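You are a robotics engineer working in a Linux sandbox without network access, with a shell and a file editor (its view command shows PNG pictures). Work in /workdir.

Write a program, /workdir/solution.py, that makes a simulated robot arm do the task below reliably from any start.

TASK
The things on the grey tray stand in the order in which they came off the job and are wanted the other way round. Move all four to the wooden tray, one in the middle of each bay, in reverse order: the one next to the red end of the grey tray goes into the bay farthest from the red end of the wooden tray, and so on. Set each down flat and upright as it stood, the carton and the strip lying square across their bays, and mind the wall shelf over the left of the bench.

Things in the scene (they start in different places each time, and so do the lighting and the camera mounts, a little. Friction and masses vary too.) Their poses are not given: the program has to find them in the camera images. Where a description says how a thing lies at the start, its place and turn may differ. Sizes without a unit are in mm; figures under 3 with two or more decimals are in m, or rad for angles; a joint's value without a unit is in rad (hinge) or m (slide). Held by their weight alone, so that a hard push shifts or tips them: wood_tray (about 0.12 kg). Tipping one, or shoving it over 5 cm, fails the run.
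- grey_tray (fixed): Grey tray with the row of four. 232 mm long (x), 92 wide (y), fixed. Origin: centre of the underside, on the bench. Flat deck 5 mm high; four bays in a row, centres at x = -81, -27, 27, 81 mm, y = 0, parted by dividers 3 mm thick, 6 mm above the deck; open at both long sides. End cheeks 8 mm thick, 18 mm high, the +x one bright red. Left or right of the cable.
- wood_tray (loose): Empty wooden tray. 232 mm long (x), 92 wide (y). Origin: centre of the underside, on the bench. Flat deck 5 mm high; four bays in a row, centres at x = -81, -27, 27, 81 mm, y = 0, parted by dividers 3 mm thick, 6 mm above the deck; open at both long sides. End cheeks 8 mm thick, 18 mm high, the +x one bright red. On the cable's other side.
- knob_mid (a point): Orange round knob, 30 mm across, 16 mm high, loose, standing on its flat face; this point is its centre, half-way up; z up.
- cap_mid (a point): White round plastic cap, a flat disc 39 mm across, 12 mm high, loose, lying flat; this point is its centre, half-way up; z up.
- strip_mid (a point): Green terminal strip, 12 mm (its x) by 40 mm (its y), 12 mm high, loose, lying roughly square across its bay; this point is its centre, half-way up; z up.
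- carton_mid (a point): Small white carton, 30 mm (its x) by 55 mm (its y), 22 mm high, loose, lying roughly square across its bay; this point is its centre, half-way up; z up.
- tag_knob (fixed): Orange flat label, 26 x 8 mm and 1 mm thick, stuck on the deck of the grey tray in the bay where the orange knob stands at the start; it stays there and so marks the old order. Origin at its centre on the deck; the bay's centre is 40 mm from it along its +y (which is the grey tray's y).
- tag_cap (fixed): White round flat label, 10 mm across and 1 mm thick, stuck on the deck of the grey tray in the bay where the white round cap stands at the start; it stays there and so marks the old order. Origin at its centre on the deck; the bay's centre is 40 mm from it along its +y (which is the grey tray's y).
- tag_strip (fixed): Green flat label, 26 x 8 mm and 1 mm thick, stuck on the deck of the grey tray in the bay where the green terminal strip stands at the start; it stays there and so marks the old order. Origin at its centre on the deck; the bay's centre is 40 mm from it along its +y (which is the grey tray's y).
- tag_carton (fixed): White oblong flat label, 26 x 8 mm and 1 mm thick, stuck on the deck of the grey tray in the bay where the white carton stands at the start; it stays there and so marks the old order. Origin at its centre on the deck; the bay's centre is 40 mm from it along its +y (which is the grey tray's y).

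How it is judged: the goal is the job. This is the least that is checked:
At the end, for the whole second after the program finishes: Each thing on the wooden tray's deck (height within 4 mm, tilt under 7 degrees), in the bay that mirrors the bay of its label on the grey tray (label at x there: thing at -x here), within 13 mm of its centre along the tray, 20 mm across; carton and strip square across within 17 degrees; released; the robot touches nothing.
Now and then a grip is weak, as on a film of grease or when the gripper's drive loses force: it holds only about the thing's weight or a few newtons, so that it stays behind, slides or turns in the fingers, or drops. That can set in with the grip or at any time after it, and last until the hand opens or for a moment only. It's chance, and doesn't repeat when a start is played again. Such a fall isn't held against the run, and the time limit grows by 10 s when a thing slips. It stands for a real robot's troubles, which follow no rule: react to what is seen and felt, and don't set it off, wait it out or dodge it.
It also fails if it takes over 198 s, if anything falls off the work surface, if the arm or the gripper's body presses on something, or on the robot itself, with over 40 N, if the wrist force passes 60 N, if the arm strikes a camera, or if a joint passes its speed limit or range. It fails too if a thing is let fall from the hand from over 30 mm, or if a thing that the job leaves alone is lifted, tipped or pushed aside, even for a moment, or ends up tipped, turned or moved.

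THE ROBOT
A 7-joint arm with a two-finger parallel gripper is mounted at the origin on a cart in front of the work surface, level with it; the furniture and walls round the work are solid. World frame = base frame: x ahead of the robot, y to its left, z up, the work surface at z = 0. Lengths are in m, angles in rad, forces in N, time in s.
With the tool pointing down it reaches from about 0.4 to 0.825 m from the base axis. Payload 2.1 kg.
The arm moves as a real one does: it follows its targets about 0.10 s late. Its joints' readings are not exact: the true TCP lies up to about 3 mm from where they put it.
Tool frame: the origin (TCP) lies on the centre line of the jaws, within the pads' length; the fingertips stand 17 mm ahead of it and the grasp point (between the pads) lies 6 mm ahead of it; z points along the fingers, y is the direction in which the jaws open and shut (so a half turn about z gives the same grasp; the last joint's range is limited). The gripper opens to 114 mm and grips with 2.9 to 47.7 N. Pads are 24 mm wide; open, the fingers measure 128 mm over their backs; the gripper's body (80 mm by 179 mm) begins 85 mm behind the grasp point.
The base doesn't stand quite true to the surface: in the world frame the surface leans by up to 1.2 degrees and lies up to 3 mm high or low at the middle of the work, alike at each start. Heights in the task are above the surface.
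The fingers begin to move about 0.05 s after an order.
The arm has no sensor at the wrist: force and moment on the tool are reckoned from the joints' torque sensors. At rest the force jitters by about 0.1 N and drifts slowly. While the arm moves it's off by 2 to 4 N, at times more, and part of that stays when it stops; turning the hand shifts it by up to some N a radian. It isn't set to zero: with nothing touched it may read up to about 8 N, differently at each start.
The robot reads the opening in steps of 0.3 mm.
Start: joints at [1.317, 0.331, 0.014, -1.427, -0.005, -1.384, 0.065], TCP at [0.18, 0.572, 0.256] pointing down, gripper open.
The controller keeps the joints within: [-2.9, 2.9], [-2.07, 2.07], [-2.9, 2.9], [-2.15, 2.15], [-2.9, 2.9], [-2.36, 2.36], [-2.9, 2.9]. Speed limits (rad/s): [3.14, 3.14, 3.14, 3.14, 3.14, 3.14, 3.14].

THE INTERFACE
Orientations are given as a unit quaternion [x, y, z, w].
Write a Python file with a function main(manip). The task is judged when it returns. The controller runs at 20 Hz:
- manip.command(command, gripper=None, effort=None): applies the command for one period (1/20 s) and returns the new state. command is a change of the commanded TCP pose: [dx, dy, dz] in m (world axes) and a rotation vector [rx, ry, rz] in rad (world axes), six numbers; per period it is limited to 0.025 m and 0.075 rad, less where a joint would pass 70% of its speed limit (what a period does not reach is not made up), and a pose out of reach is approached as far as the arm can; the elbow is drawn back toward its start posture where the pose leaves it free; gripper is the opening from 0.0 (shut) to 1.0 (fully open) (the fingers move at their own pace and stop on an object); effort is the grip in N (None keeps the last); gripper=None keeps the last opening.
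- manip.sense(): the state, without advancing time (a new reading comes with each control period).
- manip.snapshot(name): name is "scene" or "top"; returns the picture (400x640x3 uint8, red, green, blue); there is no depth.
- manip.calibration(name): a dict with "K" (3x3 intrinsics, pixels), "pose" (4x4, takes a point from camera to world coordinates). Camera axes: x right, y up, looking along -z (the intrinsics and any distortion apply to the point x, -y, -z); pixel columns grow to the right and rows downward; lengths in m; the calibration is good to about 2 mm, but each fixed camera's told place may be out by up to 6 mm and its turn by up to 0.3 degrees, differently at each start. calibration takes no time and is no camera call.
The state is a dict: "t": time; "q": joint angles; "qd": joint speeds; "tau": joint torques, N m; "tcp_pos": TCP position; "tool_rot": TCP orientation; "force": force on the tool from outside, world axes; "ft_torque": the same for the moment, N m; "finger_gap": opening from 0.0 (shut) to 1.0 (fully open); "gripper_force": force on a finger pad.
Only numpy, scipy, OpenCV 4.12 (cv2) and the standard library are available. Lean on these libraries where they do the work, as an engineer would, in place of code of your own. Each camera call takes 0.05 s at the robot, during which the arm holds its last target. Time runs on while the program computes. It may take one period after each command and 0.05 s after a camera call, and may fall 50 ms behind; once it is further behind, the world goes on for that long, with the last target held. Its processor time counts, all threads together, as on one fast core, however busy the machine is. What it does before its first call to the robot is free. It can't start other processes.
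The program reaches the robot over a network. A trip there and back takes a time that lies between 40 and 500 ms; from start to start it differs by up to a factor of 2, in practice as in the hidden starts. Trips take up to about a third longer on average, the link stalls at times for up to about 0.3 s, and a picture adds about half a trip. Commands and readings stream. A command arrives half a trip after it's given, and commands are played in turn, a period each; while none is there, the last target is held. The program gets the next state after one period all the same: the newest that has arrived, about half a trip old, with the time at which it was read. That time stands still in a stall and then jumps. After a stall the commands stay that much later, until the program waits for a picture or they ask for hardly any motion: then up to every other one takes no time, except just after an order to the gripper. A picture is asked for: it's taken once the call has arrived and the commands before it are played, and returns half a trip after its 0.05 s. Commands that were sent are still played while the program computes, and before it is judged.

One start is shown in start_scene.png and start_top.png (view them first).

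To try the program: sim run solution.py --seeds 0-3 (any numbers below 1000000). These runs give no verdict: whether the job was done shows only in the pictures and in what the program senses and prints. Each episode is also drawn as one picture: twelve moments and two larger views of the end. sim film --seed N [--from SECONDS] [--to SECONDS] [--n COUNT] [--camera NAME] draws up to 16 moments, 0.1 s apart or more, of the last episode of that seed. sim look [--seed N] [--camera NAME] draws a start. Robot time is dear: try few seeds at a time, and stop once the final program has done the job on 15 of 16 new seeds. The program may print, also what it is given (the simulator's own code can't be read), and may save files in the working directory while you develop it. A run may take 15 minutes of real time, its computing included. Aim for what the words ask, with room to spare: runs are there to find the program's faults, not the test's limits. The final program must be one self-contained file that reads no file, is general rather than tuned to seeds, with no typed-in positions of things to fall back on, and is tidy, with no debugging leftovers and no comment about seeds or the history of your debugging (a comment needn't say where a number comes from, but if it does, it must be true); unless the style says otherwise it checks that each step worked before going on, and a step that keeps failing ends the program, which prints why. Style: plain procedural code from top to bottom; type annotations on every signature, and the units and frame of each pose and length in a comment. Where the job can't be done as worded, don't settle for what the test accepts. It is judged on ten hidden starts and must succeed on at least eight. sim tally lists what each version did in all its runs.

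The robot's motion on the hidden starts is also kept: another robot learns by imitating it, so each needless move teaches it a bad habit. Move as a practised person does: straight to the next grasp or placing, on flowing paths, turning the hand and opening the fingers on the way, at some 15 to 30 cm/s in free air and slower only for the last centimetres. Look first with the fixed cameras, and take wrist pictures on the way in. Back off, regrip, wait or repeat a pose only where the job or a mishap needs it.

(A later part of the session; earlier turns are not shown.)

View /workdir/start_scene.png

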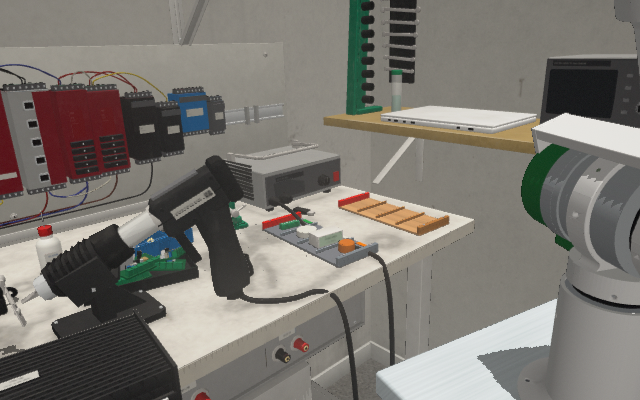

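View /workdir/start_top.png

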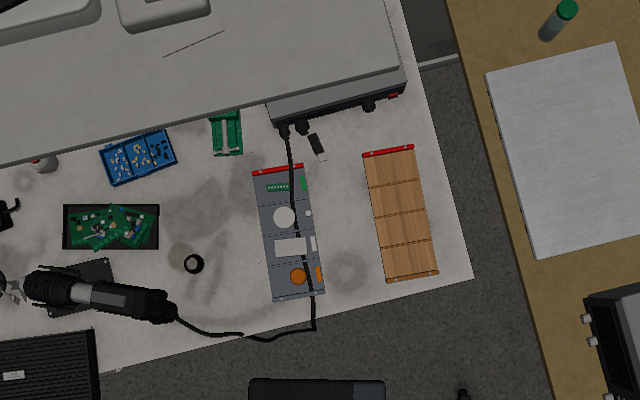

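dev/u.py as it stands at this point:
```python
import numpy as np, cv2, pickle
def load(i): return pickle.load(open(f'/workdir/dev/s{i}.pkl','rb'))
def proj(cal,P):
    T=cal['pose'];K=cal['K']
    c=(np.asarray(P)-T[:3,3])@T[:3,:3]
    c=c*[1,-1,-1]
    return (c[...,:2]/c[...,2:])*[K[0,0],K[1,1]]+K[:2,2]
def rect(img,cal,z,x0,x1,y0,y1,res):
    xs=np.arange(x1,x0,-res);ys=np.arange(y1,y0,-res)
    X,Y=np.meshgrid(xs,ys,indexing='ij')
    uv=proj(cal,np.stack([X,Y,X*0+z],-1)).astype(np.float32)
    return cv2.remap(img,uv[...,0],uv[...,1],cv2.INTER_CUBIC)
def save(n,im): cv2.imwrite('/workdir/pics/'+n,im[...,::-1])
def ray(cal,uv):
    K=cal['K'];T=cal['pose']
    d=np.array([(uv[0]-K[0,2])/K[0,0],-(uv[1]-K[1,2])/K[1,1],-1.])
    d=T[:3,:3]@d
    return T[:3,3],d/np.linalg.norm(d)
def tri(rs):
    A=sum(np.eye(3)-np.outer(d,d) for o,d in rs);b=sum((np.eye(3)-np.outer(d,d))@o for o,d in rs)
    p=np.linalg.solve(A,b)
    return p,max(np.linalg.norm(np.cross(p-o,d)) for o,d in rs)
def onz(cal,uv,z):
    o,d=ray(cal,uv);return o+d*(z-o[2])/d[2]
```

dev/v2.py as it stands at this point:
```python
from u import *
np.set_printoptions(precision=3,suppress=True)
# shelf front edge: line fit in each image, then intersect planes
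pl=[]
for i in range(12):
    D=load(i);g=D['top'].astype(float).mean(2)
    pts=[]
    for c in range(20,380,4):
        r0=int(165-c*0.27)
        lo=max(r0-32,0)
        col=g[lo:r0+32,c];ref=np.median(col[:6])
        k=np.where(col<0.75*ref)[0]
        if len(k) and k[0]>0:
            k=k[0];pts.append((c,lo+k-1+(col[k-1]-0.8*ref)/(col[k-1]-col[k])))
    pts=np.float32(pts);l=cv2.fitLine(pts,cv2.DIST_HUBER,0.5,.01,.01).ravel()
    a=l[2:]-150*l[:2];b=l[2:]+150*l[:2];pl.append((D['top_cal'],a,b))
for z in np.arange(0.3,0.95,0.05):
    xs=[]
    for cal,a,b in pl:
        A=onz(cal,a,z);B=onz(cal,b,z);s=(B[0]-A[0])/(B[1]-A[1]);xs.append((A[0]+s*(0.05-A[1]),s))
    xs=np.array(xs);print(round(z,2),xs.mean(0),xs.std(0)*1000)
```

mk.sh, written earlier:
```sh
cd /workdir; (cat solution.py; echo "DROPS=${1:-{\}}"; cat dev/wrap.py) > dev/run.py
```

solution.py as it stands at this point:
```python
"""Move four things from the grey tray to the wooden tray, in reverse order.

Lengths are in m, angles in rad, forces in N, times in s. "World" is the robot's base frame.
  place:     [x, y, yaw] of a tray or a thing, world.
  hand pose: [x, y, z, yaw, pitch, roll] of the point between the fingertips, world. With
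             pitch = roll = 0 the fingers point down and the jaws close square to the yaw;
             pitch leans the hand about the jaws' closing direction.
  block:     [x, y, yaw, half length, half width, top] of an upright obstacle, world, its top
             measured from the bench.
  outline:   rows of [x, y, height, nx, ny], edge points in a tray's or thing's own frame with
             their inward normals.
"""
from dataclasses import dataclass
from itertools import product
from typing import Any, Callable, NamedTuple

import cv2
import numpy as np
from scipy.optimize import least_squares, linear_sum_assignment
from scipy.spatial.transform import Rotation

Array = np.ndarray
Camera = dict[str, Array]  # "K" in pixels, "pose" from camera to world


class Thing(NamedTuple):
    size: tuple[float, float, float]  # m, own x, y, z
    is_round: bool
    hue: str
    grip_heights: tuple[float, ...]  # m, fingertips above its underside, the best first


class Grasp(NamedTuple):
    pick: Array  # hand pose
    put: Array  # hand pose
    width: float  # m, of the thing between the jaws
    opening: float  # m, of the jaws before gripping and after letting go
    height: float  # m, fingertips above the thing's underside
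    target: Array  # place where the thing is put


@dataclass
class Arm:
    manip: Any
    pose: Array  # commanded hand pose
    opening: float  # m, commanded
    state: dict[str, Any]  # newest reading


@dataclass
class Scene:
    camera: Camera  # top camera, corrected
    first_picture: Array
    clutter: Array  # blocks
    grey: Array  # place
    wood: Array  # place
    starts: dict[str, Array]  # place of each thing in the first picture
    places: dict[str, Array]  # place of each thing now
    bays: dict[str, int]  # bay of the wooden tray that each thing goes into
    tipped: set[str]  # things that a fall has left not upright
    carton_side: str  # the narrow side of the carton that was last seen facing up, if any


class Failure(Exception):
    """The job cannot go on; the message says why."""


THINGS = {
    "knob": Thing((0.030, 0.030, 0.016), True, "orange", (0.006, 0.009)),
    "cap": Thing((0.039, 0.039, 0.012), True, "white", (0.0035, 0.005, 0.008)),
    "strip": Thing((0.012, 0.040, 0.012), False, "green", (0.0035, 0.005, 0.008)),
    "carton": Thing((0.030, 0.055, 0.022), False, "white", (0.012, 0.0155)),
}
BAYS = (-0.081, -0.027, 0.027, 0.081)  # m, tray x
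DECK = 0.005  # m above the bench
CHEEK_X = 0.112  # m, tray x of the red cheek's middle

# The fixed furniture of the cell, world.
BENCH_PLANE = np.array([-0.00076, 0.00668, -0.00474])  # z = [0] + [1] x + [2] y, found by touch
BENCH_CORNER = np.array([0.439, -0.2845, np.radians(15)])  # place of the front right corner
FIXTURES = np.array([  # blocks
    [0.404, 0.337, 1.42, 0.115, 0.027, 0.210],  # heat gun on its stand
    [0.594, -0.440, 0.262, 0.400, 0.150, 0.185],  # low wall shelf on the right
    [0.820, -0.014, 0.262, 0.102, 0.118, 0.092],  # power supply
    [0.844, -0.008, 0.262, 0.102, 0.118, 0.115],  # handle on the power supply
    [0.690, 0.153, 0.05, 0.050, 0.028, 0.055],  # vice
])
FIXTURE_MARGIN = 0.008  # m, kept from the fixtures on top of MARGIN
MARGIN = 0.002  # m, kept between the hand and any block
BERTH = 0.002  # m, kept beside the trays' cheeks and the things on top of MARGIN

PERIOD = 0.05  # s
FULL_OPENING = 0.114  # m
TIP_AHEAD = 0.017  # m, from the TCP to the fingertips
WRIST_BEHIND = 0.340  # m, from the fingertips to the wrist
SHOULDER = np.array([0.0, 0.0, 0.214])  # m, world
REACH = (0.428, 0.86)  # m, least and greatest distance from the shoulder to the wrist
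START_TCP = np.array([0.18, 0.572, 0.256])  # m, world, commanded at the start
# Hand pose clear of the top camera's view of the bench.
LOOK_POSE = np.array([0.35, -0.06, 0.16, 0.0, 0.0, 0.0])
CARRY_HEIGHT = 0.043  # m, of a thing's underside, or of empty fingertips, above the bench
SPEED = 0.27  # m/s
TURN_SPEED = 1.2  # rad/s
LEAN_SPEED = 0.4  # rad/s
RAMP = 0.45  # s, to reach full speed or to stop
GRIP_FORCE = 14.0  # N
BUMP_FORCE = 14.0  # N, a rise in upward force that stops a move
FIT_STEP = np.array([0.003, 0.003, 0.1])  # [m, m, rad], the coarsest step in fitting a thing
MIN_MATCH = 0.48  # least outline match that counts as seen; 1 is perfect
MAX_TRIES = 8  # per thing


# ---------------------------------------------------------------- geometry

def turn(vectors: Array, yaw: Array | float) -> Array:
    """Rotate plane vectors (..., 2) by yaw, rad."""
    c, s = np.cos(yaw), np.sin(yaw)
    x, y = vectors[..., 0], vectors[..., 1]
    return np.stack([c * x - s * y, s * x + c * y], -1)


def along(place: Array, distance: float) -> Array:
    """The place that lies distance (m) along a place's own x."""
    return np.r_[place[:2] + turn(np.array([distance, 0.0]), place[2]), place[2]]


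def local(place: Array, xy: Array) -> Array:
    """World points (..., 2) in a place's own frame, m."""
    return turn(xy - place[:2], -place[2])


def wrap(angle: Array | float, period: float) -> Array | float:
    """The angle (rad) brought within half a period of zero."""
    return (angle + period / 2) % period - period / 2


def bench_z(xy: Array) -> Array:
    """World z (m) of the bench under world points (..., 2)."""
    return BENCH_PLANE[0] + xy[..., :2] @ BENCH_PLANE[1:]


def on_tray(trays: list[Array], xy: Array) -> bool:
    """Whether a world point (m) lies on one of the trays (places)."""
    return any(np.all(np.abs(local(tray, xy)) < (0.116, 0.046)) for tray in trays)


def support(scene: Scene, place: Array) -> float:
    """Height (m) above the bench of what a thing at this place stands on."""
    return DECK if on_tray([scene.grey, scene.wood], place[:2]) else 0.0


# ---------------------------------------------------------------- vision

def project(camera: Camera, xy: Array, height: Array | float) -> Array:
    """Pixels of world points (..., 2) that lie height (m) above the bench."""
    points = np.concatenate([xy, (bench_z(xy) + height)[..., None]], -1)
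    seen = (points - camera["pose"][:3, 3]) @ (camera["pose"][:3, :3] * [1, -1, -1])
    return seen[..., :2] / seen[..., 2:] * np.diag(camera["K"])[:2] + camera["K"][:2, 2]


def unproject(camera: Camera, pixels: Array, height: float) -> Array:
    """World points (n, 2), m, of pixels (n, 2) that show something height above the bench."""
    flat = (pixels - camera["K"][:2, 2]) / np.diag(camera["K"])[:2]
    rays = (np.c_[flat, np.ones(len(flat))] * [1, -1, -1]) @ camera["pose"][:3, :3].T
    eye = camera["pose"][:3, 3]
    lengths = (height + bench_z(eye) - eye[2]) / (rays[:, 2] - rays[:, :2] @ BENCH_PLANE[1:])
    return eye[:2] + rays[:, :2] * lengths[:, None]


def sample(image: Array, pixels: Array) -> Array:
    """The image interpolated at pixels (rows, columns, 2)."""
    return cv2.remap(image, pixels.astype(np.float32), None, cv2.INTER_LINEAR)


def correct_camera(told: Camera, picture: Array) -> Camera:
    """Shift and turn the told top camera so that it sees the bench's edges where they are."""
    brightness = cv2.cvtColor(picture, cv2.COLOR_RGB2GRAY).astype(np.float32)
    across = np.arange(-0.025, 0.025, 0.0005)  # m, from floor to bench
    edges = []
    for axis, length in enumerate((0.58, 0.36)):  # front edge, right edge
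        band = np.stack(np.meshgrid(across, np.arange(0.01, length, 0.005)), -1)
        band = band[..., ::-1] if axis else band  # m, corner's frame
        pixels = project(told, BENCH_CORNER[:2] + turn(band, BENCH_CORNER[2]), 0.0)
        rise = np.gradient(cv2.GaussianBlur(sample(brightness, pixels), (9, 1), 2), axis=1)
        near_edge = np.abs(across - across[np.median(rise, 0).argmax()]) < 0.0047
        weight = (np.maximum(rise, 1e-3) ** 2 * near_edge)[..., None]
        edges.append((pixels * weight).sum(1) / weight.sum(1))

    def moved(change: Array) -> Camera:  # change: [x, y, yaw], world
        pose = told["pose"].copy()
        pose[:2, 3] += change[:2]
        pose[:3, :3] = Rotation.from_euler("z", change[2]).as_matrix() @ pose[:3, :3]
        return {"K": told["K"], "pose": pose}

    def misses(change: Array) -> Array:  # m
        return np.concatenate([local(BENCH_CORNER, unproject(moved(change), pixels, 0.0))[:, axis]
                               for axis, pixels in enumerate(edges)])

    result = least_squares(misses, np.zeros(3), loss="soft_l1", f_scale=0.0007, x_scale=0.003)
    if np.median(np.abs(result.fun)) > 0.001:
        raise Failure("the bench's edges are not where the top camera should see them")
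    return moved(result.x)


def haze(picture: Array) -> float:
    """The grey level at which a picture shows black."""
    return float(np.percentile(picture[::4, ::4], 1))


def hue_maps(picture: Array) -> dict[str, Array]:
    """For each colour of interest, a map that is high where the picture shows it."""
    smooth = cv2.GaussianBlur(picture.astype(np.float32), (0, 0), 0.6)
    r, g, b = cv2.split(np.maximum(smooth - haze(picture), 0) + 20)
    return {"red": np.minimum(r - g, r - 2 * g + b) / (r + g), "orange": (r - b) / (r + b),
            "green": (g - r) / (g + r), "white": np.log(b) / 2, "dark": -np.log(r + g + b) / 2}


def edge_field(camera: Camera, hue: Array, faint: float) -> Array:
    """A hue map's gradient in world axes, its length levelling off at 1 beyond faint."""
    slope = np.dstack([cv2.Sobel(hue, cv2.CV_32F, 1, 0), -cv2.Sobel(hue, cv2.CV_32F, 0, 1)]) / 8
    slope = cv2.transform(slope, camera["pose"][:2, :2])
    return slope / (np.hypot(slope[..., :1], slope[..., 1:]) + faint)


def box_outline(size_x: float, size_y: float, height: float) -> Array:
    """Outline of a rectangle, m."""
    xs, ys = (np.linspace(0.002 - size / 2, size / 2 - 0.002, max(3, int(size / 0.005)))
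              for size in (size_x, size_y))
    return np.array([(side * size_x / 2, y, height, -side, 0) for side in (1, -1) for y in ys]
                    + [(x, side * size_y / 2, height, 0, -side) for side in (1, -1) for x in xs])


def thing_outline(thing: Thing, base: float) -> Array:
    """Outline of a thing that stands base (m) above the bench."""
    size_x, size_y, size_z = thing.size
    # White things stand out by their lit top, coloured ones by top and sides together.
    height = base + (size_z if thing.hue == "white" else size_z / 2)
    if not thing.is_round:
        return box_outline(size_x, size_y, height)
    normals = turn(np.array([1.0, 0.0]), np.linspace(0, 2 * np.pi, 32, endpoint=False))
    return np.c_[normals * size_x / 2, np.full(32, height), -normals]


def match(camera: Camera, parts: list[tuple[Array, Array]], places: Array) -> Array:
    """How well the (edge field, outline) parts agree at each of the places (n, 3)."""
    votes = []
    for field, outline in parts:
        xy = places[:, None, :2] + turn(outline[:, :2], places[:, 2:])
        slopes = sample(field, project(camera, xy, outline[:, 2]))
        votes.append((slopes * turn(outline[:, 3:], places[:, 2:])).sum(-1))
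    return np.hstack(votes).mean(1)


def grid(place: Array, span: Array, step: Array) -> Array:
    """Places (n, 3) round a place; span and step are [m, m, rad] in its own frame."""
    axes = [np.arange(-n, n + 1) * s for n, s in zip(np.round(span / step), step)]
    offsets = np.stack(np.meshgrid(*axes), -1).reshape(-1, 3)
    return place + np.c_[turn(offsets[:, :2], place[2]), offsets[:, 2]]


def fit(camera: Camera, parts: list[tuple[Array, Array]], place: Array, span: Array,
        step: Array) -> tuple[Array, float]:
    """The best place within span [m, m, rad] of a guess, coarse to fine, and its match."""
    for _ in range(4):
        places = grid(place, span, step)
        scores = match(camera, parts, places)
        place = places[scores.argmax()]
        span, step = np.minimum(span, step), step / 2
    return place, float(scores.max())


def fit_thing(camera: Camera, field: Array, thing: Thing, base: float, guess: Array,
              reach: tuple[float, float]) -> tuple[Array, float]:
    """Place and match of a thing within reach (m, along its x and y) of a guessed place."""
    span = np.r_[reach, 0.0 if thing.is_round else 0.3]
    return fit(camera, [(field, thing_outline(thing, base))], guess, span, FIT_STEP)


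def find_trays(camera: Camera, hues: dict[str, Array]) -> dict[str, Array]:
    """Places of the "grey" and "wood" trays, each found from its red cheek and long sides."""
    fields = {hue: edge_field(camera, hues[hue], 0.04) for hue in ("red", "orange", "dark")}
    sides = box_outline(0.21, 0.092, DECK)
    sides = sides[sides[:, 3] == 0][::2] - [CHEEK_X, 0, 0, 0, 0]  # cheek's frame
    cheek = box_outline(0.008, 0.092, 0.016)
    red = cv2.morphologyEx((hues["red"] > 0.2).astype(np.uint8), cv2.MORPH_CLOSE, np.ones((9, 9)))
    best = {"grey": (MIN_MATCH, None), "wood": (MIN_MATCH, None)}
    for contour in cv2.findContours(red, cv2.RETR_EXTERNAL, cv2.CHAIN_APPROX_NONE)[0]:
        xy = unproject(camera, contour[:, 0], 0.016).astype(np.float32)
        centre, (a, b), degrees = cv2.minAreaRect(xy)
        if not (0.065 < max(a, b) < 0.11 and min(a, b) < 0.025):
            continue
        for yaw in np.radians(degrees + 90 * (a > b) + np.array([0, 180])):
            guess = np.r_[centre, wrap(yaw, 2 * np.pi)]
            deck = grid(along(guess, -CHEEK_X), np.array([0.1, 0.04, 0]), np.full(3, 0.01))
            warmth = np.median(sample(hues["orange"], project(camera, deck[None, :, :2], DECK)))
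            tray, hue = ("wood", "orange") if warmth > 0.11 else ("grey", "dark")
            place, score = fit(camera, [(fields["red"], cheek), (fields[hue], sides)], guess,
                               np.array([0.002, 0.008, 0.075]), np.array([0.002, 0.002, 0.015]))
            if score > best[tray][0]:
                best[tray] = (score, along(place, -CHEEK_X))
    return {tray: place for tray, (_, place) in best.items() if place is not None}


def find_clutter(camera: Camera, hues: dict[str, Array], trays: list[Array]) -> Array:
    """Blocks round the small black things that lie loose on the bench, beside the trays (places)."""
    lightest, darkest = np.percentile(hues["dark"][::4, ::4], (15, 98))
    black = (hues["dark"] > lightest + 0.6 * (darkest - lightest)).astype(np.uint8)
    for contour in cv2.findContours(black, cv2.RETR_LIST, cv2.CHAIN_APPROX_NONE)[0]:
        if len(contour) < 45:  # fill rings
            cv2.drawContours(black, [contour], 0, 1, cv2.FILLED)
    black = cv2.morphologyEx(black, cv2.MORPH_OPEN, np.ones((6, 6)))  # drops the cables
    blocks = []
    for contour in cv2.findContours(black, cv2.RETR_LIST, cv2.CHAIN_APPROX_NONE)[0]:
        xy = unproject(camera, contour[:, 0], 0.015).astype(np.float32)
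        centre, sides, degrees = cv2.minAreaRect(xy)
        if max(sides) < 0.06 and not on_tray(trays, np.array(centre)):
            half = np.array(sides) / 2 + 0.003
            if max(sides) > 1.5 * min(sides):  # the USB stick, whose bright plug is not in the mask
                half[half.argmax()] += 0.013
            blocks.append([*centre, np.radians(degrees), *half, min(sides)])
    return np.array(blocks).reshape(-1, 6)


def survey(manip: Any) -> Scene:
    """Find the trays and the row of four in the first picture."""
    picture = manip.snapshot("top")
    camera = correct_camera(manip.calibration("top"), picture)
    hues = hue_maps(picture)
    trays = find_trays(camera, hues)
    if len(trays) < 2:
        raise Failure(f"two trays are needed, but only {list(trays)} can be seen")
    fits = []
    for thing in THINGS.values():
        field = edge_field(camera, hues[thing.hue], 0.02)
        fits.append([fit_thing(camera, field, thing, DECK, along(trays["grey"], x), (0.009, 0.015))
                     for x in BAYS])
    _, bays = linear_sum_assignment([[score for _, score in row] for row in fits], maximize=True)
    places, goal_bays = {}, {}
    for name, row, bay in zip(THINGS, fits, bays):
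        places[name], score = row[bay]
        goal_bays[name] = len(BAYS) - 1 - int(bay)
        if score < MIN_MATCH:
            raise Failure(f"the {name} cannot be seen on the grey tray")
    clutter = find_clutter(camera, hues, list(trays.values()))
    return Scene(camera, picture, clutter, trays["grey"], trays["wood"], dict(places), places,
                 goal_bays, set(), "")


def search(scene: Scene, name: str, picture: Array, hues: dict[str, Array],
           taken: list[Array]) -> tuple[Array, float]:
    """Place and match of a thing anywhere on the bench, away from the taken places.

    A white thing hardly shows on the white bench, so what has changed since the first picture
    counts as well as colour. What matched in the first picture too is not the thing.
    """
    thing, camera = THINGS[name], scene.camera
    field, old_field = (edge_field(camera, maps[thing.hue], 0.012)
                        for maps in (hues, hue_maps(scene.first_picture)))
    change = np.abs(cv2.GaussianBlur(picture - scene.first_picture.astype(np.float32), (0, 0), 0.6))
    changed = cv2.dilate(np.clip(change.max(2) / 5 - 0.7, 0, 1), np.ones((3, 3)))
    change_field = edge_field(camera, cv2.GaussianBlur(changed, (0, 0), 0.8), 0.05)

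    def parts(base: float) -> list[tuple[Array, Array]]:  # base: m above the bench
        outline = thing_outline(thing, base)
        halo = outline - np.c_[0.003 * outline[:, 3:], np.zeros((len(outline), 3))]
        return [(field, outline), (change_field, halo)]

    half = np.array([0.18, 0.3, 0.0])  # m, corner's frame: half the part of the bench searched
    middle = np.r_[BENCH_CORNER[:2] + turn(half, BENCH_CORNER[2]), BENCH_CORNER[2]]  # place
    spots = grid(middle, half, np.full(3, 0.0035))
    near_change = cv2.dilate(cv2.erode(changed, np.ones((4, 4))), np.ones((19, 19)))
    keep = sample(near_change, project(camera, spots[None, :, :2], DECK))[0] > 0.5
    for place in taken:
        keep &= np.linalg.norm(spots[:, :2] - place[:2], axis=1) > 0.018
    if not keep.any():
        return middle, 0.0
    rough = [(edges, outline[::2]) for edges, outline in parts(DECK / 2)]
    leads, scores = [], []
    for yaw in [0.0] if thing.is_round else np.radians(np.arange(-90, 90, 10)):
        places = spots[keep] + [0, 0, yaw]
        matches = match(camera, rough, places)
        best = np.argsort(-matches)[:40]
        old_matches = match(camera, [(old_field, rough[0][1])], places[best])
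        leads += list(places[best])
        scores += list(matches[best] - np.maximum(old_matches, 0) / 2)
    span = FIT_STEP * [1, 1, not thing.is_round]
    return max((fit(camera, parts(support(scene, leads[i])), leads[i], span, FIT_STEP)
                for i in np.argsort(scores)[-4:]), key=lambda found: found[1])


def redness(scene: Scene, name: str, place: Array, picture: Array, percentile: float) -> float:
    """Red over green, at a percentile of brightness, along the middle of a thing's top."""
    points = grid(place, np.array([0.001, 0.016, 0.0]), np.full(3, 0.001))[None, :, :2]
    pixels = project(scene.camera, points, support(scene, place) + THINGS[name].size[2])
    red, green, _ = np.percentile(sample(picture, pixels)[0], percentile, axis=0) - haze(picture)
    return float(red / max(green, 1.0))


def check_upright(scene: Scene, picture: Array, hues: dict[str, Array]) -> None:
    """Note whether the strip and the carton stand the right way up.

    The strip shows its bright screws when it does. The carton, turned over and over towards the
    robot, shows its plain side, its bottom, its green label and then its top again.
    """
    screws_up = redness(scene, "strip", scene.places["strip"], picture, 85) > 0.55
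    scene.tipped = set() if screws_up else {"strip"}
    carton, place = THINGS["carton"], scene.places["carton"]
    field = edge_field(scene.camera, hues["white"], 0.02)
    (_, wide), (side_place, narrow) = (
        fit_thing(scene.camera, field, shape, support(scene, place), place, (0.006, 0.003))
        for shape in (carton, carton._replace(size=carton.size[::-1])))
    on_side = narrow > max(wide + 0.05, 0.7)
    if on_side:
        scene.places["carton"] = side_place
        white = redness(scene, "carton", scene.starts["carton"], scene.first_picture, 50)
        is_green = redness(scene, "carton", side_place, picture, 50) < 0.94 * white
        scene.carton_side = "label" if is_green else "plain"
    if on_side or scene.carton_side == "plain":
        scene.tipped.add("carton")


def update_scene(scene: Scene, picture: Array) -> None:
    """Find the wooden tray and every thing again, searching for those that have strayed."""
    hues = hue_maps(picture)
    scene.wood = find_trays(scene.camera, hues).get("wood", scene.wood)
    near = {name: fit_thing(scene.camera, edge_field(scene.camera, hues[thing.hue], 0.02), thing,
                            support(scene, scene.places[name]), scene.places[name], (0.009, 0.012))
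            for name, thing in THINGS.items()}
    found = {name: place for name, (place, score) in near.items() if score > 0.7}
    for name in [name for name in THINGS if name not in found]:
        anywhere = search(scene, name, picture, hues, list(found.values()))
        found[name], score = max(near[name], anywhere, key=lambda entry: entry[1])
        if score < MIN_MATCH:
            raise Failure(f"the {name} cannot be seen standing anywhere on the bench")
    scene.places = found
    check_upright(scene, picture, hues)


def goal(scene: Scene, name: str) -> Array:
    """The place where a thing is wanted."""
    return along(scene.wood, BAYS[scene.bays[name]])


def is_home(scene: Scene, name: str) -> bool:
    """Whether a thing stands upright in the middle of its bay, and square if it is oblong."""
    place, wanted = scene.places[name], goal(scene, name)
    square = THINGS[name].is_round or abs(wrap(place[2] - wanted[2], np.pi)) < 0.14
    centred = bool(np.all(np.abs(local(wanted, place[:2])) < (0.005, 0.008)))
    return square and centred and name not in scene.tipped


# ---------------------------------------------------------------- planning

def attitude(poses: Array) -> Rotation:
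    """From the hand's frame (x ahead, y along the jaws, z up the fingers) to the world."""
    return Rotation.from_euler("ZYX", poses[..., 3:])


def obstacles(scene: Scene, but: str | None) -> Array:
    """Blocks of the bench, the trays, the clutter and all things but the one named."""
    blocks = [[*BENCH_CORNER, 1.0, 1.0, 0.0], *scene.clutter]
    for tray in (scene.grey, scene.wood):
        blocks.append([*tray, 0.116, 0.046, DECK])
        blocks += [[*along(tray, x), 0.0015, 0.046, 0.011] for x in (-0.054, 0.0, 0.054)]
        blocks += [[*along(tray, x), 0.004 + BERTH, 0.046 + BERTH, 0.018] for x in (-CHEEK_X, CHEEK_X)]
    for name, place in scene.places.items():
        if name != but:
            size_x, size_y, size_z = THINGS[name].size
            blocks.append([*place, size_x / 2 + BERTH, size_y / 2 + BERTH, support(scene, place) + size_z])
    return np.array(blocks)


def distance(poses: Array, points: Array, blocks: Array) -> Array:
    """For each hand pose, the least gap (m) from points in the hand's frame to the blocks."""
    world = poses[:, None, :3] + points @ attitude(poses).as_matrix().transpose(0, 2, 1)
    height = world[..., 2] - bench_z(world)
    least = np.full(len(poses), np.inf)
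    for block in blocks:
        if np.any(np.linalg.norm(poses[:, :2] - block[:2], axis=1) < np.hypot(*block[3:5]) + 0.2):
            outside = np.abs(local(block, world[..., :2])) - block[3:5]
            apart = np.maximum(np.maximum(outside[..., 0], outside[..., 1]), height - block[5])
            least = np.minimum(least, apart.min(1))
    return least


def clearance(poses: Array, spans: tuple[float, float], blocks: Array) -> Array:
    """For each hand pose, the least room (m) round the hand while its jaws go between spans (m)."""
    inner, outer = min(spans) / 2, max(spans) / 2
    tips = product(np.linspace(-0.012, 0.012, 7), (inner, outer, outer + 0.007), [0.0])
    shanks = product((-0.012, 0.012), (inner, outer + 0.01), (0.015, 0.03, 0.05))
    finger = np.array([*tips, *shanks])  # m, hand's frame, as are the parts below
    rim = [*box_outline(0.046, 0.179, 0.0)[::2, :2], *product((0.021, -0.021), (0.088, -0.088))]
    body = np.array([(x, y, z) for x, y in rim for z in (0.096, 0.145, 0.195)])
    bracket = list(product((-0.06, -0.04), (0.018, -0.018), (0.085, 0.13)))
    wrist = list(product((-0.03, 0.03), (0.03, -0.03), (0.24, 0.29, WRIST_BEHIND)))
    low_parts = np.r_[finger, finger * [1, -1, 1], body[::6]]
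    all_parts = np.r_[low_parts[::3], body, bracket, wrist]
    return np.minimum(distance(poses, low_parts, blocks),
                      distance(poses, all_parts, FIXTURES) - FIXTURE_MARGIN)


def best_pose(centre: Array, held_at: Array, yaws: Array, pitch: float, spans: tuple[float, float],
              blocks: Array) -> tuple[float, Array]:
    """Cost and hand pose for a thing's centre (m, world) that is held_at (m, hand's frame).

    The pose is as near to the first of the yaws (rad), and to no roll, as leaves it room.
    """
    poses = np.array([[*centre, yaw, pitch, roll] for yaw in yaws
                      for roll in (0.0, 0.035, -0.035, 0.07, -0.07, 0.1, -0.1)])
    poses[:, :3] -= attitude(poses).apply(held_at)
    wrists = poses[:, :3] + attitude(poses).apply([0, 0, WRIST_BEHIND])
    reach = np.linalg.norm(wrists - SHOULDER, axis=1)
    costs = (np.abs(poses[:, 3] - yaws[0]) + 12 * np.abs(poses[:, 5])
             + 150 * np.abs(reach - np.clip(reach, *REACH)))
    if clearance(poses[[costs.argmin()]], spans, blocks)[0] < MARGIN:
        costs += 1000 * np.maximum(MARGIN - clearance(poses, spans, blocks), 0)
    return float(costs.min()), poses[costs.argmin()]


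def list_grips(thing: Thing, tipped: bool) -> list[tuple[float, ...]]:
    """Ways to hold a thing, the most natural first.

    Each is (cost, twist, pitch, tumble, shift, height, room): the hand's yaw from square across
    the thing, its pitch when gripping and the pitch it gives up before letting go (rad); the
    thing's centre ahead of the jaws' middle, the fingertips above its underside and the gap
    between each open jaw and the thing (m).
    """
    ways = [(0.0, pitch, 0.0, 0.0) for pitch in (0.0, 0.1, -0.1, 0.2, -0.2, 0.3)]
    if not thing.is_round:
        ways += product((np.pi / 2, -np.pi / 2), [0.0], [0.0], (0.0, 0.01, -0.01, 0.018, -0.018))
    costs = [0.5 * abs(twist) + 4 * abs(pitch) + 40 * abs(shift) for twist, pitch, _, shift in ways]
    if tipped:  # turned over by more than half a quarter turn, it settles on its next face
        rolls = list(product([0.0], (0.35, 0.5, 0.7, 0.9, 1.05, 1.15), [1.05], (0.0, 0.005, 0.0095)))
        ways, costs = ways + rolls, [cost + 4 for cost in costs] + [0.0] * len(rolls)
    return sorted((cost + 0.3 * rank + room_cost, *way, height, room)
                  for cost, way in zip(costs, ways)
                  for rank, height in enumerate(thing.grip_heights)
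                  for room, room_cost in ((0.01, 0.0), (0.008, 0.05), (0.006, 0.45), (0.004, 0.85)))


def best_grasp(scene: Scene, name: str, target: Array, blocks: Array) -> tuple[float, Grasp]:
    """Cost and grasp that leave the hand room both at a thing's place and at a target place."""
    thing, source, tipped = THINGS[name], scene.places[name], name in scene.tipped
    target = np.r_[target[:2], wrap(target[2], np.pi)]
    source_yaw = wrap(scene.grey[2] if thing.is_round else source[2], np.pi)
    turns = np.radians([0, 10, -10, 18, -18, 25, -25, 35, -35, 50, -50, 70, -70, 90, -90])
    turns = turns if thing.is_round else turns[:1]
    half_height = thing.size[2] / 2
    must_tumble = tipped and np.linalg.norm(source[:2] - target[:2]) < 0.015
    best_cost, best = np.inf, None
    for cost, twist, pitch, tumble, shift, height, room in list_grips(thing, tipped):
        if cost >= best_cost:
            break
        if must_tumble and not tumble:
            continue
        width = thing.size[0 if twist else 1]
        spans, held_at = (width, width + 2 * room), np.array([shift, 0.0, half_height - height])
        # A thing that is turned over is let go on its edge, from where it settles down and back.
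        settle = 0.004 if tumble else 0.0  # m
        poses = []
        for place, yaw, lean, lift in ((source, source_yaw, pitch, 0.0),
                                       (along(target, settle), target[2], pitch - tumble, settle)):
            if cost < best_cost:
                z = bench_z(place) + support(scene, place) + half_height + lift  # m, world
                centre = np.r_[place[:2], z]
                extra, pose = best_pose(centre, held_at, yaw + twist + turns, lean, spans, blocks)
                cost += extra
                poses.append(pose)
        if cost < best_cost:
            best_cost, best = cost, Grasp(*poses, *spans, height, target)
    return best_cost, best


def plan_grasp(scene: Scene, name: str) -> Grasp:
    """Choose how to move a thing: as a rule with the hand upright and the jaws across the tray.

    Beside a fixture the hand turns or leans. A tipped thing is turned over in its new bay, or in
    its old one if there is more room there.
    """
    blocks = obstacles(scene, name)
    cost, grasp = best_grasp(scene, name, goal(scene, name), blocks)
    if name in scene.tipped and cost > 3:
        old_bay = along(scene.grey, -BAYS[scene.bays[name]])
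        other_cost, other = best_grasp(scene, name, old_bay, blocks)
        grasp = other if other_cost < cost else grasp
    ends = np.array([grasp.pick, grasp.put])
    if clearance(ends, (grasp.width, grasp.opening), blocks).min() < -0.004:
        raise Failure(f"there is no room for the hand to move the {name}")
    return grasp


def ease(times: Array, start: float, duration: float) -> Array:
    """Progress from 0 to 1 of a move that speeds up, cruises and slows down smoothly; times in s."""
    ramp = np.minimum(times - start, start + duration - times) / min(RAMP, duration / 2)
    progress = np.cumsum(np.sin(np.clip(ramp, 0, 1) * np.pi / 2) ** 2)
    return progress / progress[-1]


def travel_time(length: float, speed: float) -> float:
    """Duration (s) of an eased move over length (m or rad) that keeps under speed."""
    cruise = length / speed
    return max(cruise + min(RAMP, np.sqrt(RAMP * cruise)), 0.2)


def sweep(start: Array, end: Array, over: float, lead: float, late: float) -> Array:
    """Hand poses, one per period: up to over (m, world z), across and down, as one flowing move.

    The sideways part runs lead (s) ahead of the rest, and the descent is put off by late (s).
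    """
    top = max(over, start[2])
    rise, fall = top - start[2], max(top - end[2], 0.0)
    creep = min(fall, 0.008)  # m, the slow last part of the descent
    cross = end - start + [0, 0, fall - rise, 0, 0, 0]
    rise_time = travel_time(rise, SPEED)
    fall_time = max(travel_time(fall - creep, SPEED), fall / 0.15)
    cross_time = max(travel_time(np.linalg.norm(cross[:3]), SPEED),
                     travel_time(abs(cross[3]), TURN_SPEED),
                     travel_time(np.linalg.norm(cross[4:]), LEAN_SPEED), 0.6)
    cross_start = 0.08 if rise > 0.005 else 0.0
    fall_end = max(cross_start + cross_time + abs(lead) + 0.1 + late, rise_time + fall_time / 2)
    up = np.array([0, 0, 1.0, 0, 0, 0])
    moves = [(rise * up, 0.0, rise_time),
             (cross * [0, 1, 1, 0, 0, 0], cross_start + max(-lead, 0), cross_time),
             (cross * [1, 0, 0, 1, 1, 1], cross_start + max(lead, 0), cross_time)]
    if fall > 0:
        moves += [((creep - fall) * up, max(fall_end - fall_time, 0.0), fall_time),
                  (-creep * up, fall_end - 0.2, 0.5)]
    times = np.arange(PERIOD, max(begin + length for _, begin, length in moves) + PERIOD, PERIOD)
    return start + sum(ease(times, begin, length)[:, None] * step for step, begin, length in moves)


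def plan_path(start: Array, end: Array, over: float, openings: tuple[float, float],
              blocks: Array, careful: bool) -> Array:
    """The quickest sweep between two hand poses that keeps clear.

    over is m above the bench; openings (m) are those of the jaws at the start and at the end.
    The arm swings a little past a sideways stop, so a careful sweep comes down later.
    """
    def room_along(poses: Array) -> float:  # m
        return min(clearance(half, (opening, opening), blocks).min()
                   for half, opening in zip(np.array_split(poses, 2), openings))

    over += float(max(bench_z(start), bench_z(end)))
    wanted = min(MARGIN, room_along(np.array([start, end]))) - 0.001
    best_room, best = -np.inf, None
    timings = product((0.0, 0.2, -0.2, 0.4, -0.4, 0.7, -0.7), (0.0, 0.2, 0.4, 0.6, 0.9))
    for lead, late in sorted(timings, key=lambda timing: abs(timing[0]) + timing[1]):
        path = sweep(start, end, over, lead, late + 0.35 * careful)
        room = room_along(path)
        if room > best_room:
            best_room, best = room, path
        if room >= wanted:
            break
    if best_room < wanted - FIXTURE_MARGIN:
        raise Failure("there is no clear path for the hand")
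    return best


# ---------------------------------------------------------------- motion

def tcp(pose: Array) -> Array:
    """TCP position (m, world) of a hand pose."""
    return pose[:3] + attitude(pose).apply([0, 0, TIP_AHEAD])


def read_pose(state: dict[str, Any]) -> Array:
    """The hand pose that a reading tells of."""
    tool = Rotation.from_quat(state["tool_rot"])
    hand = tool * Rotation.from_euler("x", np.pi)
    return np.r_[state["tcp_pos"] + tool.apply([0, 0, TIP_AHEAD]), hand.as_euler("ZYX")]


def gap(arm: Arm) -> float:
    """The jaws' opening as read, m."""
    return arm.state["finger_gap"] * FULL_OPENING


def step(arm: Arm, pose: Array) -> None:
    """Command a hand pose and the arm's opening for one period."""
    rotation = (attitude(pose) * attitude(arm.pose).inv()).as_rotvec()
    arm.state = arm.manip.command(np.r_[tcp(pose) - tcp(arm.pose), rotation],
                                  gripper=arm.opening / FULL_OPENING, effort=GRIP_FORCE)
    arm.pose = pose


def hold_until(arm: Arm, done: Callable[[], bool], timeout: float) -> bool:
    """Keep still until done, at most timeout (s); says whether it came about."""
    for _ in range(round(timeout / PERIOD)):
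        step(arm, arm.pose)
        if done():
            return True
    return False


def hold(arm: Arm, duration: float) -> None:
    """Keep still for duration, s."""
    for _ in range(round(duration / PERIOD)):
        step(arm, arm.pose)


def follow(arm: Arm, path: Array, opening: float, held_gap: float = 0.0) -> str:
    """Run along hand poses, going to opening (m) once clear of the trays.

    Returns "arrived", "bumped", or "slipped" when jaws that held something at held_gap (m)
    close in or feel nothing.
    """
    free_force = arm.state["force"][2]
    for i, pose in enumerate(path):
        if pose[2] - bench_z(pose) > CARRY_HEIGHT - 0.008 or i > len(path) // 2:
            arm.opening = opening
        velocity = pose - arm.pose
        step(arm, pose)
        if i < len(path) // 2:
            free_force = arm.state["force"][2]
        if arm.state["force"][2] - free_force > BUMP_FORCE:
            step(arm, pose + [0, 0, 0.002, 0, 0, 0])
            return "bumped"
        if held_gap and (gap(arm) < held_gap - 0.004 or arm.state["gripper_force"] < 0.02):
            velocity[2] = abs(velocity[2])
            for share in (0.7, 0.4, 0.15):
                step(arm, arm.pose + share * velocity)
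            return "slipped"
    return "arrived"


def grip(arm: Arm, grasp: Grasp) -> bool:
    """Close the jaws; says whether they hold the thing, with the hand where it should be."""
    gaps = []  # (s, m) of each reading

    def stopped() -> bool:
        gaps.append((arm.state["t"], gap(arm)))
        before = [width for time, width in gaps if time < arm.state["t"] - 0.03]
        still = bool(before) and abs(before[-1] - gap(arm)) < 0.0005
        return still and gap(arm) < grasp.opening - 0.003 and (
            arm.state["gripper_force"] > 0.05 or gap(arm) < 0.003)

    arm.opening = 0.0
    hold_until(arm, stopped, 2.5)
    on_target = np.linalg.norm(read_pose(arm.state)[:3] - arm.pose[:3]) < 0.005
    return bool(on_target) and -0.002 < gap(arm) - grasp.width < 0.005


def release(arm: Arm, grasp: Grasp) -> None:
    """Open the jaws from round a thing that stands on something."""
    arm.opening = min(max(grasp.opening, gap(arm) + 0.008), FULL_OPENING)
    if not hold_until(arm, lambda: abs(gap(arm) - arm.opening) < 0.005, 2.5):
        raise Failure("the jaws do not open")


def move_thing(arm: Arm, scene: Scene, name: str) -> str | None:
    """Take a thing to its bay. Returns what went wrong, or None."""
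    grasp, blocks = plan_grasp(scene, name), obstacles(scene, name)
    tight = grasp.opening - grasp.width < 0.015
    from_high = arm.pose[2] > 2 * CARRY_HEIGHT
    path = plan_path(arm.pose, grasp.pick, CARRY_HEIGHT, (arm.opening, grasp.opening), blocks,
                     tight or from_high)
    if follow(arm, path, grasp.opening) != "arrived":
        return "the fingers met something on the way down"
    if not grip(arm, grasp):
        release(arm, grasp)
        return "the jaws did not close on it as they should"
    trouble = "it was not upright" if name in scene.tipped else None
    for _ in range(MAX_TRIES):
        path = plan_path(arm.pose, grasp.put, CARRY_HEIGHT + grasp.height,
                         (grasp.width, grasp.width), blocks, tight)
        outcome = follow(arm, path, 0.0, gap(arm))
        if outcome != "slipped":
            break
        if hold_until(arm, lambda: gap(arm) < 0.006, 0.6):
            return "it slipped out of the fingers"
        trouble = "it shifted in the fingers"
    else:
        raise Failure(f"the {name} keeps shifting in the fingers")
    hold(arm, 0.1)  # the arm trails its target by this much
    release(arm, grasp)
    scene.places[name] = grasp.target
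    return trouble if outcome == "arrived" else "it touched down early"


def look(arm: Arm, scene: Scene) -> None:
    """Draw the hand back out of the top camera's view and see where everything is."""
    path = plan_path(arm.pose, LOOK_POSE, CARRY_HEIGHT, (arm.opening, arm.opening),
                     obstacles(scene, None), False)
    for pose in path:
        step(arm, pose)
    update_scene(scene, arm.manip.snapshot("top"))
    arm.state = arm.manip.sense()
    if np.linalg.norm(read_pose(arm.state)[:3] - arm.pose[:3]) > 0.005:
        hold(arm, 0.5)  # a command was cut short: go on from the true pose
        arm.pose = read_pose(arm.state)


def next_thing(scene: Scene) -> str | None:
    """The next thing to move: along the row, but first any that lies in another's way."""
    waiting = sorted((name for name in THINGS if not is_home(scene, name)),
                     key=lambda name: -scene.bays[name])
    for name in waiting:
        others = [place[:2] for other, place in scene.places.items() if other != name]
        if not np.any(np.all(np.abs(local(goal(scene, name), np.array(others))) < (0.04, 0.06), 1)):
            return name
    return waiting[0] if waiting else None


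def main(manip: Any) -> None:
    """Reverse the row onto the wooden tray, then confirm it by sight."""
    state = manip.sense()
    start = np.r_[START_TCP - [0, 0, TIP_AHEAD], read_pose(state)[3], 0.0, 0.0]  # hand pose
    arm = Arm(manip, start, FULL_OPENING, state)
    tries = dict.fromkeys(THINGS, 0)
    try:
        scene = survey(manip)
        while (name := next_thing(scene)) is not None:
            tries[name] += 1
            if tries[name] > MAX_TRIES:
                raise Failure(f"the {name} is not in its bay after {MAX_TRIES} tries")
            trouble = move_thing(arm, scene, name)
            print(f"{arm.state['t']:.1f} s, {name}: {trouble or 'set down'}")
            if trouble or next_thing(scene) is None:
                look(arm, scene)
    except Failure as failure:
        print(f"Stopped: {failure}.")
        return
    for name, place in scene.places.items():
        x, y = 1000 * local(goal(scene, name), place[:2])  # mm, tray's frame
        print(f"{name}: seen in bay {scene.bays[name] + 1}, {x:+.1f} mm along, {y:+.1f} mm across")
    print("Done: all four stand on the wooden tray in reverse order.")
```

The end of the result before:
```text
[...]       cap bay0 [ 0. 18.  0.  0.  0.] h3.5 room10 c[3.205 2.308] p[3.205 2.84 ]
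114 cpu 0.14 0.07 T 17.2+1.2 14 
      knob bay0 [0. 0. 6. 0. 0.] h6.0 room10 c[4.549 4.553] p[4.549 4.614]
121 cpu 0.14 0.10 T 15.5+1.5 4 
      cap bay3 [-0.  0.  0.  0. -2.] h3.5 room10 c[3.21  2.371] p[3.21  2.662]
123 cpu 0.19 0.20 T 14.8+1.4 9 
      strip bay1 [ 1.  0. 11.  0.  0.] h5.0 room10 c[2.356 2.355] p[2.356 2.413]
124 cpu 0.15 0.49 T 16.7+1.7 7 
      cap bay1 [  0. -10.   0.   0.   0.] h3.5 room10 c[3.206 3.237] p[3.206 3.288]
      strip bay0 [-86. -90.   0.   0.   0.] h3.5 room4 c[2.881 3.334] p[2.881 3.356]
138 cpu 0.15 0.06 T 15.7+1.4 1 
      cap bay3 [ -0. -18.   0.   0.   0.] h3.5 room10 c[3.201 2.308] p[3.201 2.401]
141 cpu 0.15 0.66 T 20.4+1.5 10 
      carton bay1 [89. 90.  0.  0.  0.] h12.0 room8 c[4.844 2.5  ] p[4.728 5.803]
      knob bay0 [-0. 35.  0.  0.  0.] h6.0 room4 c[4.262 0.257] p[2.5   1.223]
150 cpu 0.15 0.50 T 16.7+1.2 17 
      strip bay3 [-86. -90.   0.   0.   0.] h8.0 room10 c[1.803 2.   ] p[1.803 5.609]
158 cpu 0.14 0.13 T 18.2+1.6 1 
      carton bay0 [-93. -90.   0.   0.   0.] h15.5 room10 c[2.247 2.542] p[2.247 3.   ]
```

```bash
cd /workdir/dev; cat > v2.py <<'E'
import sys,glob;sys.path.insert(0,'/workdir')
from u import *
import solution as S
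np.set_printoptions(precision=3,suppress=True)
D=[(load(i)['top'],load(i)['top_cal']) for i in range(12)]
seen={round(c['pose'][0,3],5) for _,c in D}
for f in glob.glob('r_*.pkl'):
    d=pickle.load(open(f,'rb'))
    if round(d['cal']['pose'][0,3],5) not in seen: D.append((d['shots'][0][1],d['cal']))
D=[(im,S.correct_camera(c,im)) for im,c in D];print(len(D))
from scipy.ndimage import gaussian_filter
for z in np.arange(0.4,0.9,0.05):
    sh=[]
    ims=[rect(cv2.cvtColor(im,cv2.COLOR_RGB2GRAY).astype(np.float32),c,z,0.43+(1.36-z)*.22,0.43+(1.36-z)*.30,-0.015+(1.36-z)*.08,-0.015+(1.36-z)*.32,0.0005) for im,c in D]
    E=[np.hypot(*np.gradient(gaussian_filter(np.log(i+10),1.5))).astype(np.float32) for i in ims]
    for e in E:
        m=cv2.matchTemplate(e,E[1][30:-30,30:-30],cv2.TM_CCOEFF_NORMED);sh.append(np.array(np.unravel_index(m.argmax(),m.shape))*.5)
    C=np.array([c['pose'][:2,3] for _,c in D])*1000;sh=np.array(sh)
    print(round(z,2),sh.std(0),[round(np.polyfit(C[:,k],sh[:,k],1)[0],3) for k in(0,1)])
# bracket foot from the scene camera on the back wall
d=load(1)
for uv in((188,31),(200,0)): 
    o,r=ray(d['scene_cal'],uv);n=np.array([np.cos(.262),np.sin(.262),0])
    for w in(.9,.95,1.0): print(uv,w,o+r*(w-o@n)/(r@n))
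E
python3 v2.py
```

```text
17
0.4 [2.629 3.234] [np.float64(0.174), np.float64(0.217)]
0.45 [2.209 2.808] [np.float64(0.135), np.float64(0.16)]
0.5 [1.689 2.42 ] [np.float64(0.079), np.float64(0.096)]
0.55 [1.516 2.195] [np.float64(0.022), np.float64(0.045)]
0.6 [1.345 2.108] [np.float64(-0.026), np.float64(-0.02)]
0.65 [1.533 2.218] [np.float64(-0.081), np.float64(-0.077)]
0.7 [2.008 2.441] [np.float64(-0.133), np.float64(-0.138)]
0.75 [2.421 2.812] [np.float64(-0.181), np.float64(-0.2)]
0.8 [2.963 3.33 ] [np.float64(-0.234), np.float64(-0.27)]
0.85 [3.534 3.862] [np.float64(-0.289), np.float64(-0.332)]
(188, 31) 0.9 [0.889 0.16  0.354]
(188, 31) 0.95 [0.944 0.147 0.356]
(188, 31) 1.0 [0.999 0.134 0.358]
(200, 0) 0.9 [0.898 0.126 0.417]
(200, 0) 0.95 [0.954 0.112 0.423]
(200, 0) 1.0 [1.009 0.098 0.428]
```

```bash
cd /workdir; python3 - <<'E'
s=open('solution.py').read()
def rep(a,b):
    global s
    assert s.count(a)==1,a
    s=s.replace(a,b)
rep("FIXTURE_MARGIN = ","SHELF_FRONT = 0.243  # m, corner's x of the front edge of the wall shelf over the bench\nSHELF_UNDERSIDE = 0.54  # m, world z\nFIXTURE_MARGIN = ")
rep("[0.35, -0.06, 0.16,","[0.355, -0.11, 0.11,")
rep('''    return np.minimum(distance(poses, low_parts, blocks),
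                      distance(poses, all_parts, FIXTURES) - FIXTURE_MARGIN)
''','''    # The wrist's housing reaches 0.09 m out and 0.05 m up from its centre.
    wrists = wrist_centres(poses)
    to_shelf = np.maximum(SHELF_FRONT - local(BENCH_CORNER, wrists[:, :2])[:, 0] - 0.09,
                          SHELF_UNDERSIDE - wrists[:, 2] - 0.05)
    to_fixtures = np.minimum(distance(poses, all_parts, FIXTURES), to_shelf)
    return np.minimum(distance(poses, low_parts, blocks), to_fixtures - FIXTURE_MARGIN)
''')
rep('''    wrists = poses[:, :3] + attitude(poses).apply([0, 0, WRIST_BEHIND])
    reach = np.linalg.norm(wrists - SHOULDER, axis=1)''','''    reach = np.linalg.norm(wrist_centres(poses) - SHOULDER, axis=1)''')
rep('''def obstacles(''','''def wrist_centres(poses: Array) -> Array:
    """Position (m, world) of the wrist at each hand pose."""
    return poses[:, :3] + attitude(poses).apply([0, 0, WRIST_BEHIND])


def obstacles(''')
rep("    wrist = list(product(","    column = list(product(");rep("bracket, wrist]","bracket, column]")
rep('''def best_pose(centre: Array, held_at: Array, yaws: Array, pitch: float, spans: tuple[float, float],
              blocks: Array)''','''def best_pose(centre: Array, held_at: Array, yaws: Array, pitch: float,
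              spans: tuple[float, float], blocks: Array)''')
open('solution.py','w').write(s)
E
awk 'length>100{print FNR": "$0}' solution.py; cd dev; python3 off.py > o2.txt; diff <(sed 's/cpu.*T/T/;s/+.*//' o.txt) <(sed 's/cpu.*T/T/;s/+.*//' o2.txt); cd ..; sh dev/mk.sh "{'n':1}"; sim run dev/run.py --seeds 5,6,8,9
```

```text
307:     """Blocks round the small black things that lie loose on the bench, beside the trays (places)."""
472:         blocks += [[*along(tray, x), 0.004 + BERTH, 0.046 + BERTH, 0.018] for x in (-CHEEK_X, CHEEK_X)]
476:             blocks.append([*place, size_x / 2 + BERTH, size_y / 2 + BERTH, support(scene, place) + size_z])
543:         rolls = list(product([0.0], (0.35, 0.5, 0.7, 0.9, 1.05, 1.15), [1.05], (0.0, 0.005, 0.0095)))
603:     """Progress from 0 to 1 of a move that speeds up, cruises and slows down smoothly; times in s."""
seed 5: ran (71.3 s, 3.79 s of it while the program computed)
  peaks (forces smoothed over 0.04 s; joint_speed as a share of its limit): {'wrist_N': 5.81, 'joint_speed': 0.37}
  printed:
    7.5 s, strip: it slipped out of the fingers
    17.5 s, strip: it was not upright
    27.7 s, strip: it was not upright
    38.2 s, strip: it was not upright
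    44.5 s, carton: it slipped out of the fingers
    51.5 s, carton: set down
    55.6 s, cap: it slipped out of the fingers
    63.0 s, cap: set down
    67.4 s, knob: it slipped out of the fingers
    cap: seen in bay 2, -1.5 mm along, +0.4 mm across
    strip: seen in bay 4, -1.9 mm along, -1.7 mm across
    carton: seen in bay 3, +0.4 mm along, -3.0 mm across
    knob: seen in bay 1, +0.8 mm along, -5.5 mm across
    Done: all four stand on the wooden tray in reverse order.
    log 0.41561
seed 6: ran (47.05 s, 0.47 s of it while the program computed)
  peaks (forces smoothed over 0.04 s; joint_speed as a share of its limit): {'wrist_N': 19.7, 'joint_speed': 0.22}
  printed:
    6.3 s, knob: it slipped out of the fingers
    13.6 s, knob: set down
    18.6 s, cap: it slipped out of the fingers
    24.5 s, carton: it slipped out of the fingers
    32.1 s, carton: set down
    36.2 s, strip: it slipped out of the fingers
    43.3 s, strip: set down
    knob: seen in bay 4, +1.1 mm along, +0.0 mm across
    cap: seen in bay 3, +1.3 mm along, +4.5 mm across
    strip: seen in bay 1, +0.0 mm along, +0.8 mm across
    carton: seen in bay 2, +0.4 mm along, +0.9 mm across
    Done: all four stand on the wooden tray in reverse order.
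    log 0.42339
seed 8: ran (48.4 s, 0.68 s of it while the program computed)
  peaks (forces smoothed over 0.04 s; joint_speed as a share of its limit): {'wrist_N': 3.52, 'joint_speed': 0.22}
  printed:
    6.4 s, knob: it slipped out of the fingers
    13.5 s, knob: set down
    17.8 s, cap: it slipped out of the fingers
    24.5 s, cap: set down
    28.4 s, strip: it slipped out of the fingers
    34.8 s, strip: set down
    38.9 s, carton: it slipped out of the fingers
    44.8 s, carton: set down
    knob: seen in bay 4, +0.4 mm along, +0.0 mm across
    cap: seen in bay 3, -0.9 mm along, -0.1 mm across
    strip: seen in bay 2, +0.4 mm along, -0.2 mm across
    carton: seen in bay 1, +0.7 mm along, +1.0 mm across
    Done: all four stand on the wooden tray in reverse order.
    log 0.41452
seed 9: stopped at 24.62 s: the arm or the gripper's body pressed on something with over 40 N (arm wrist1 on din_modules_c4) (24.62 s, 0.67 s of it while the program computed)
  peaks (forces smoothed over 0.04 s; joint_speed as a share of its limit): {'wrist_N': 5.57, 'joint_speed': 0.31}
  printed:
    6.7 s, knob: it slipped out of the fingers
    13.9 s, knob: set down
    18.4 s, strip: it slipped out of the fingers
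seed 5 drawn, picture: /workdir/pics/film_40_5.png
seed 6 drawn, picture: /workdir/pics/film_40_6.png
seed 8 drawn, picture: /workdir/pics/film_40_8.png
seed 9 drawn, picture: /workdir/pics/film_40_9.png
4 run
```

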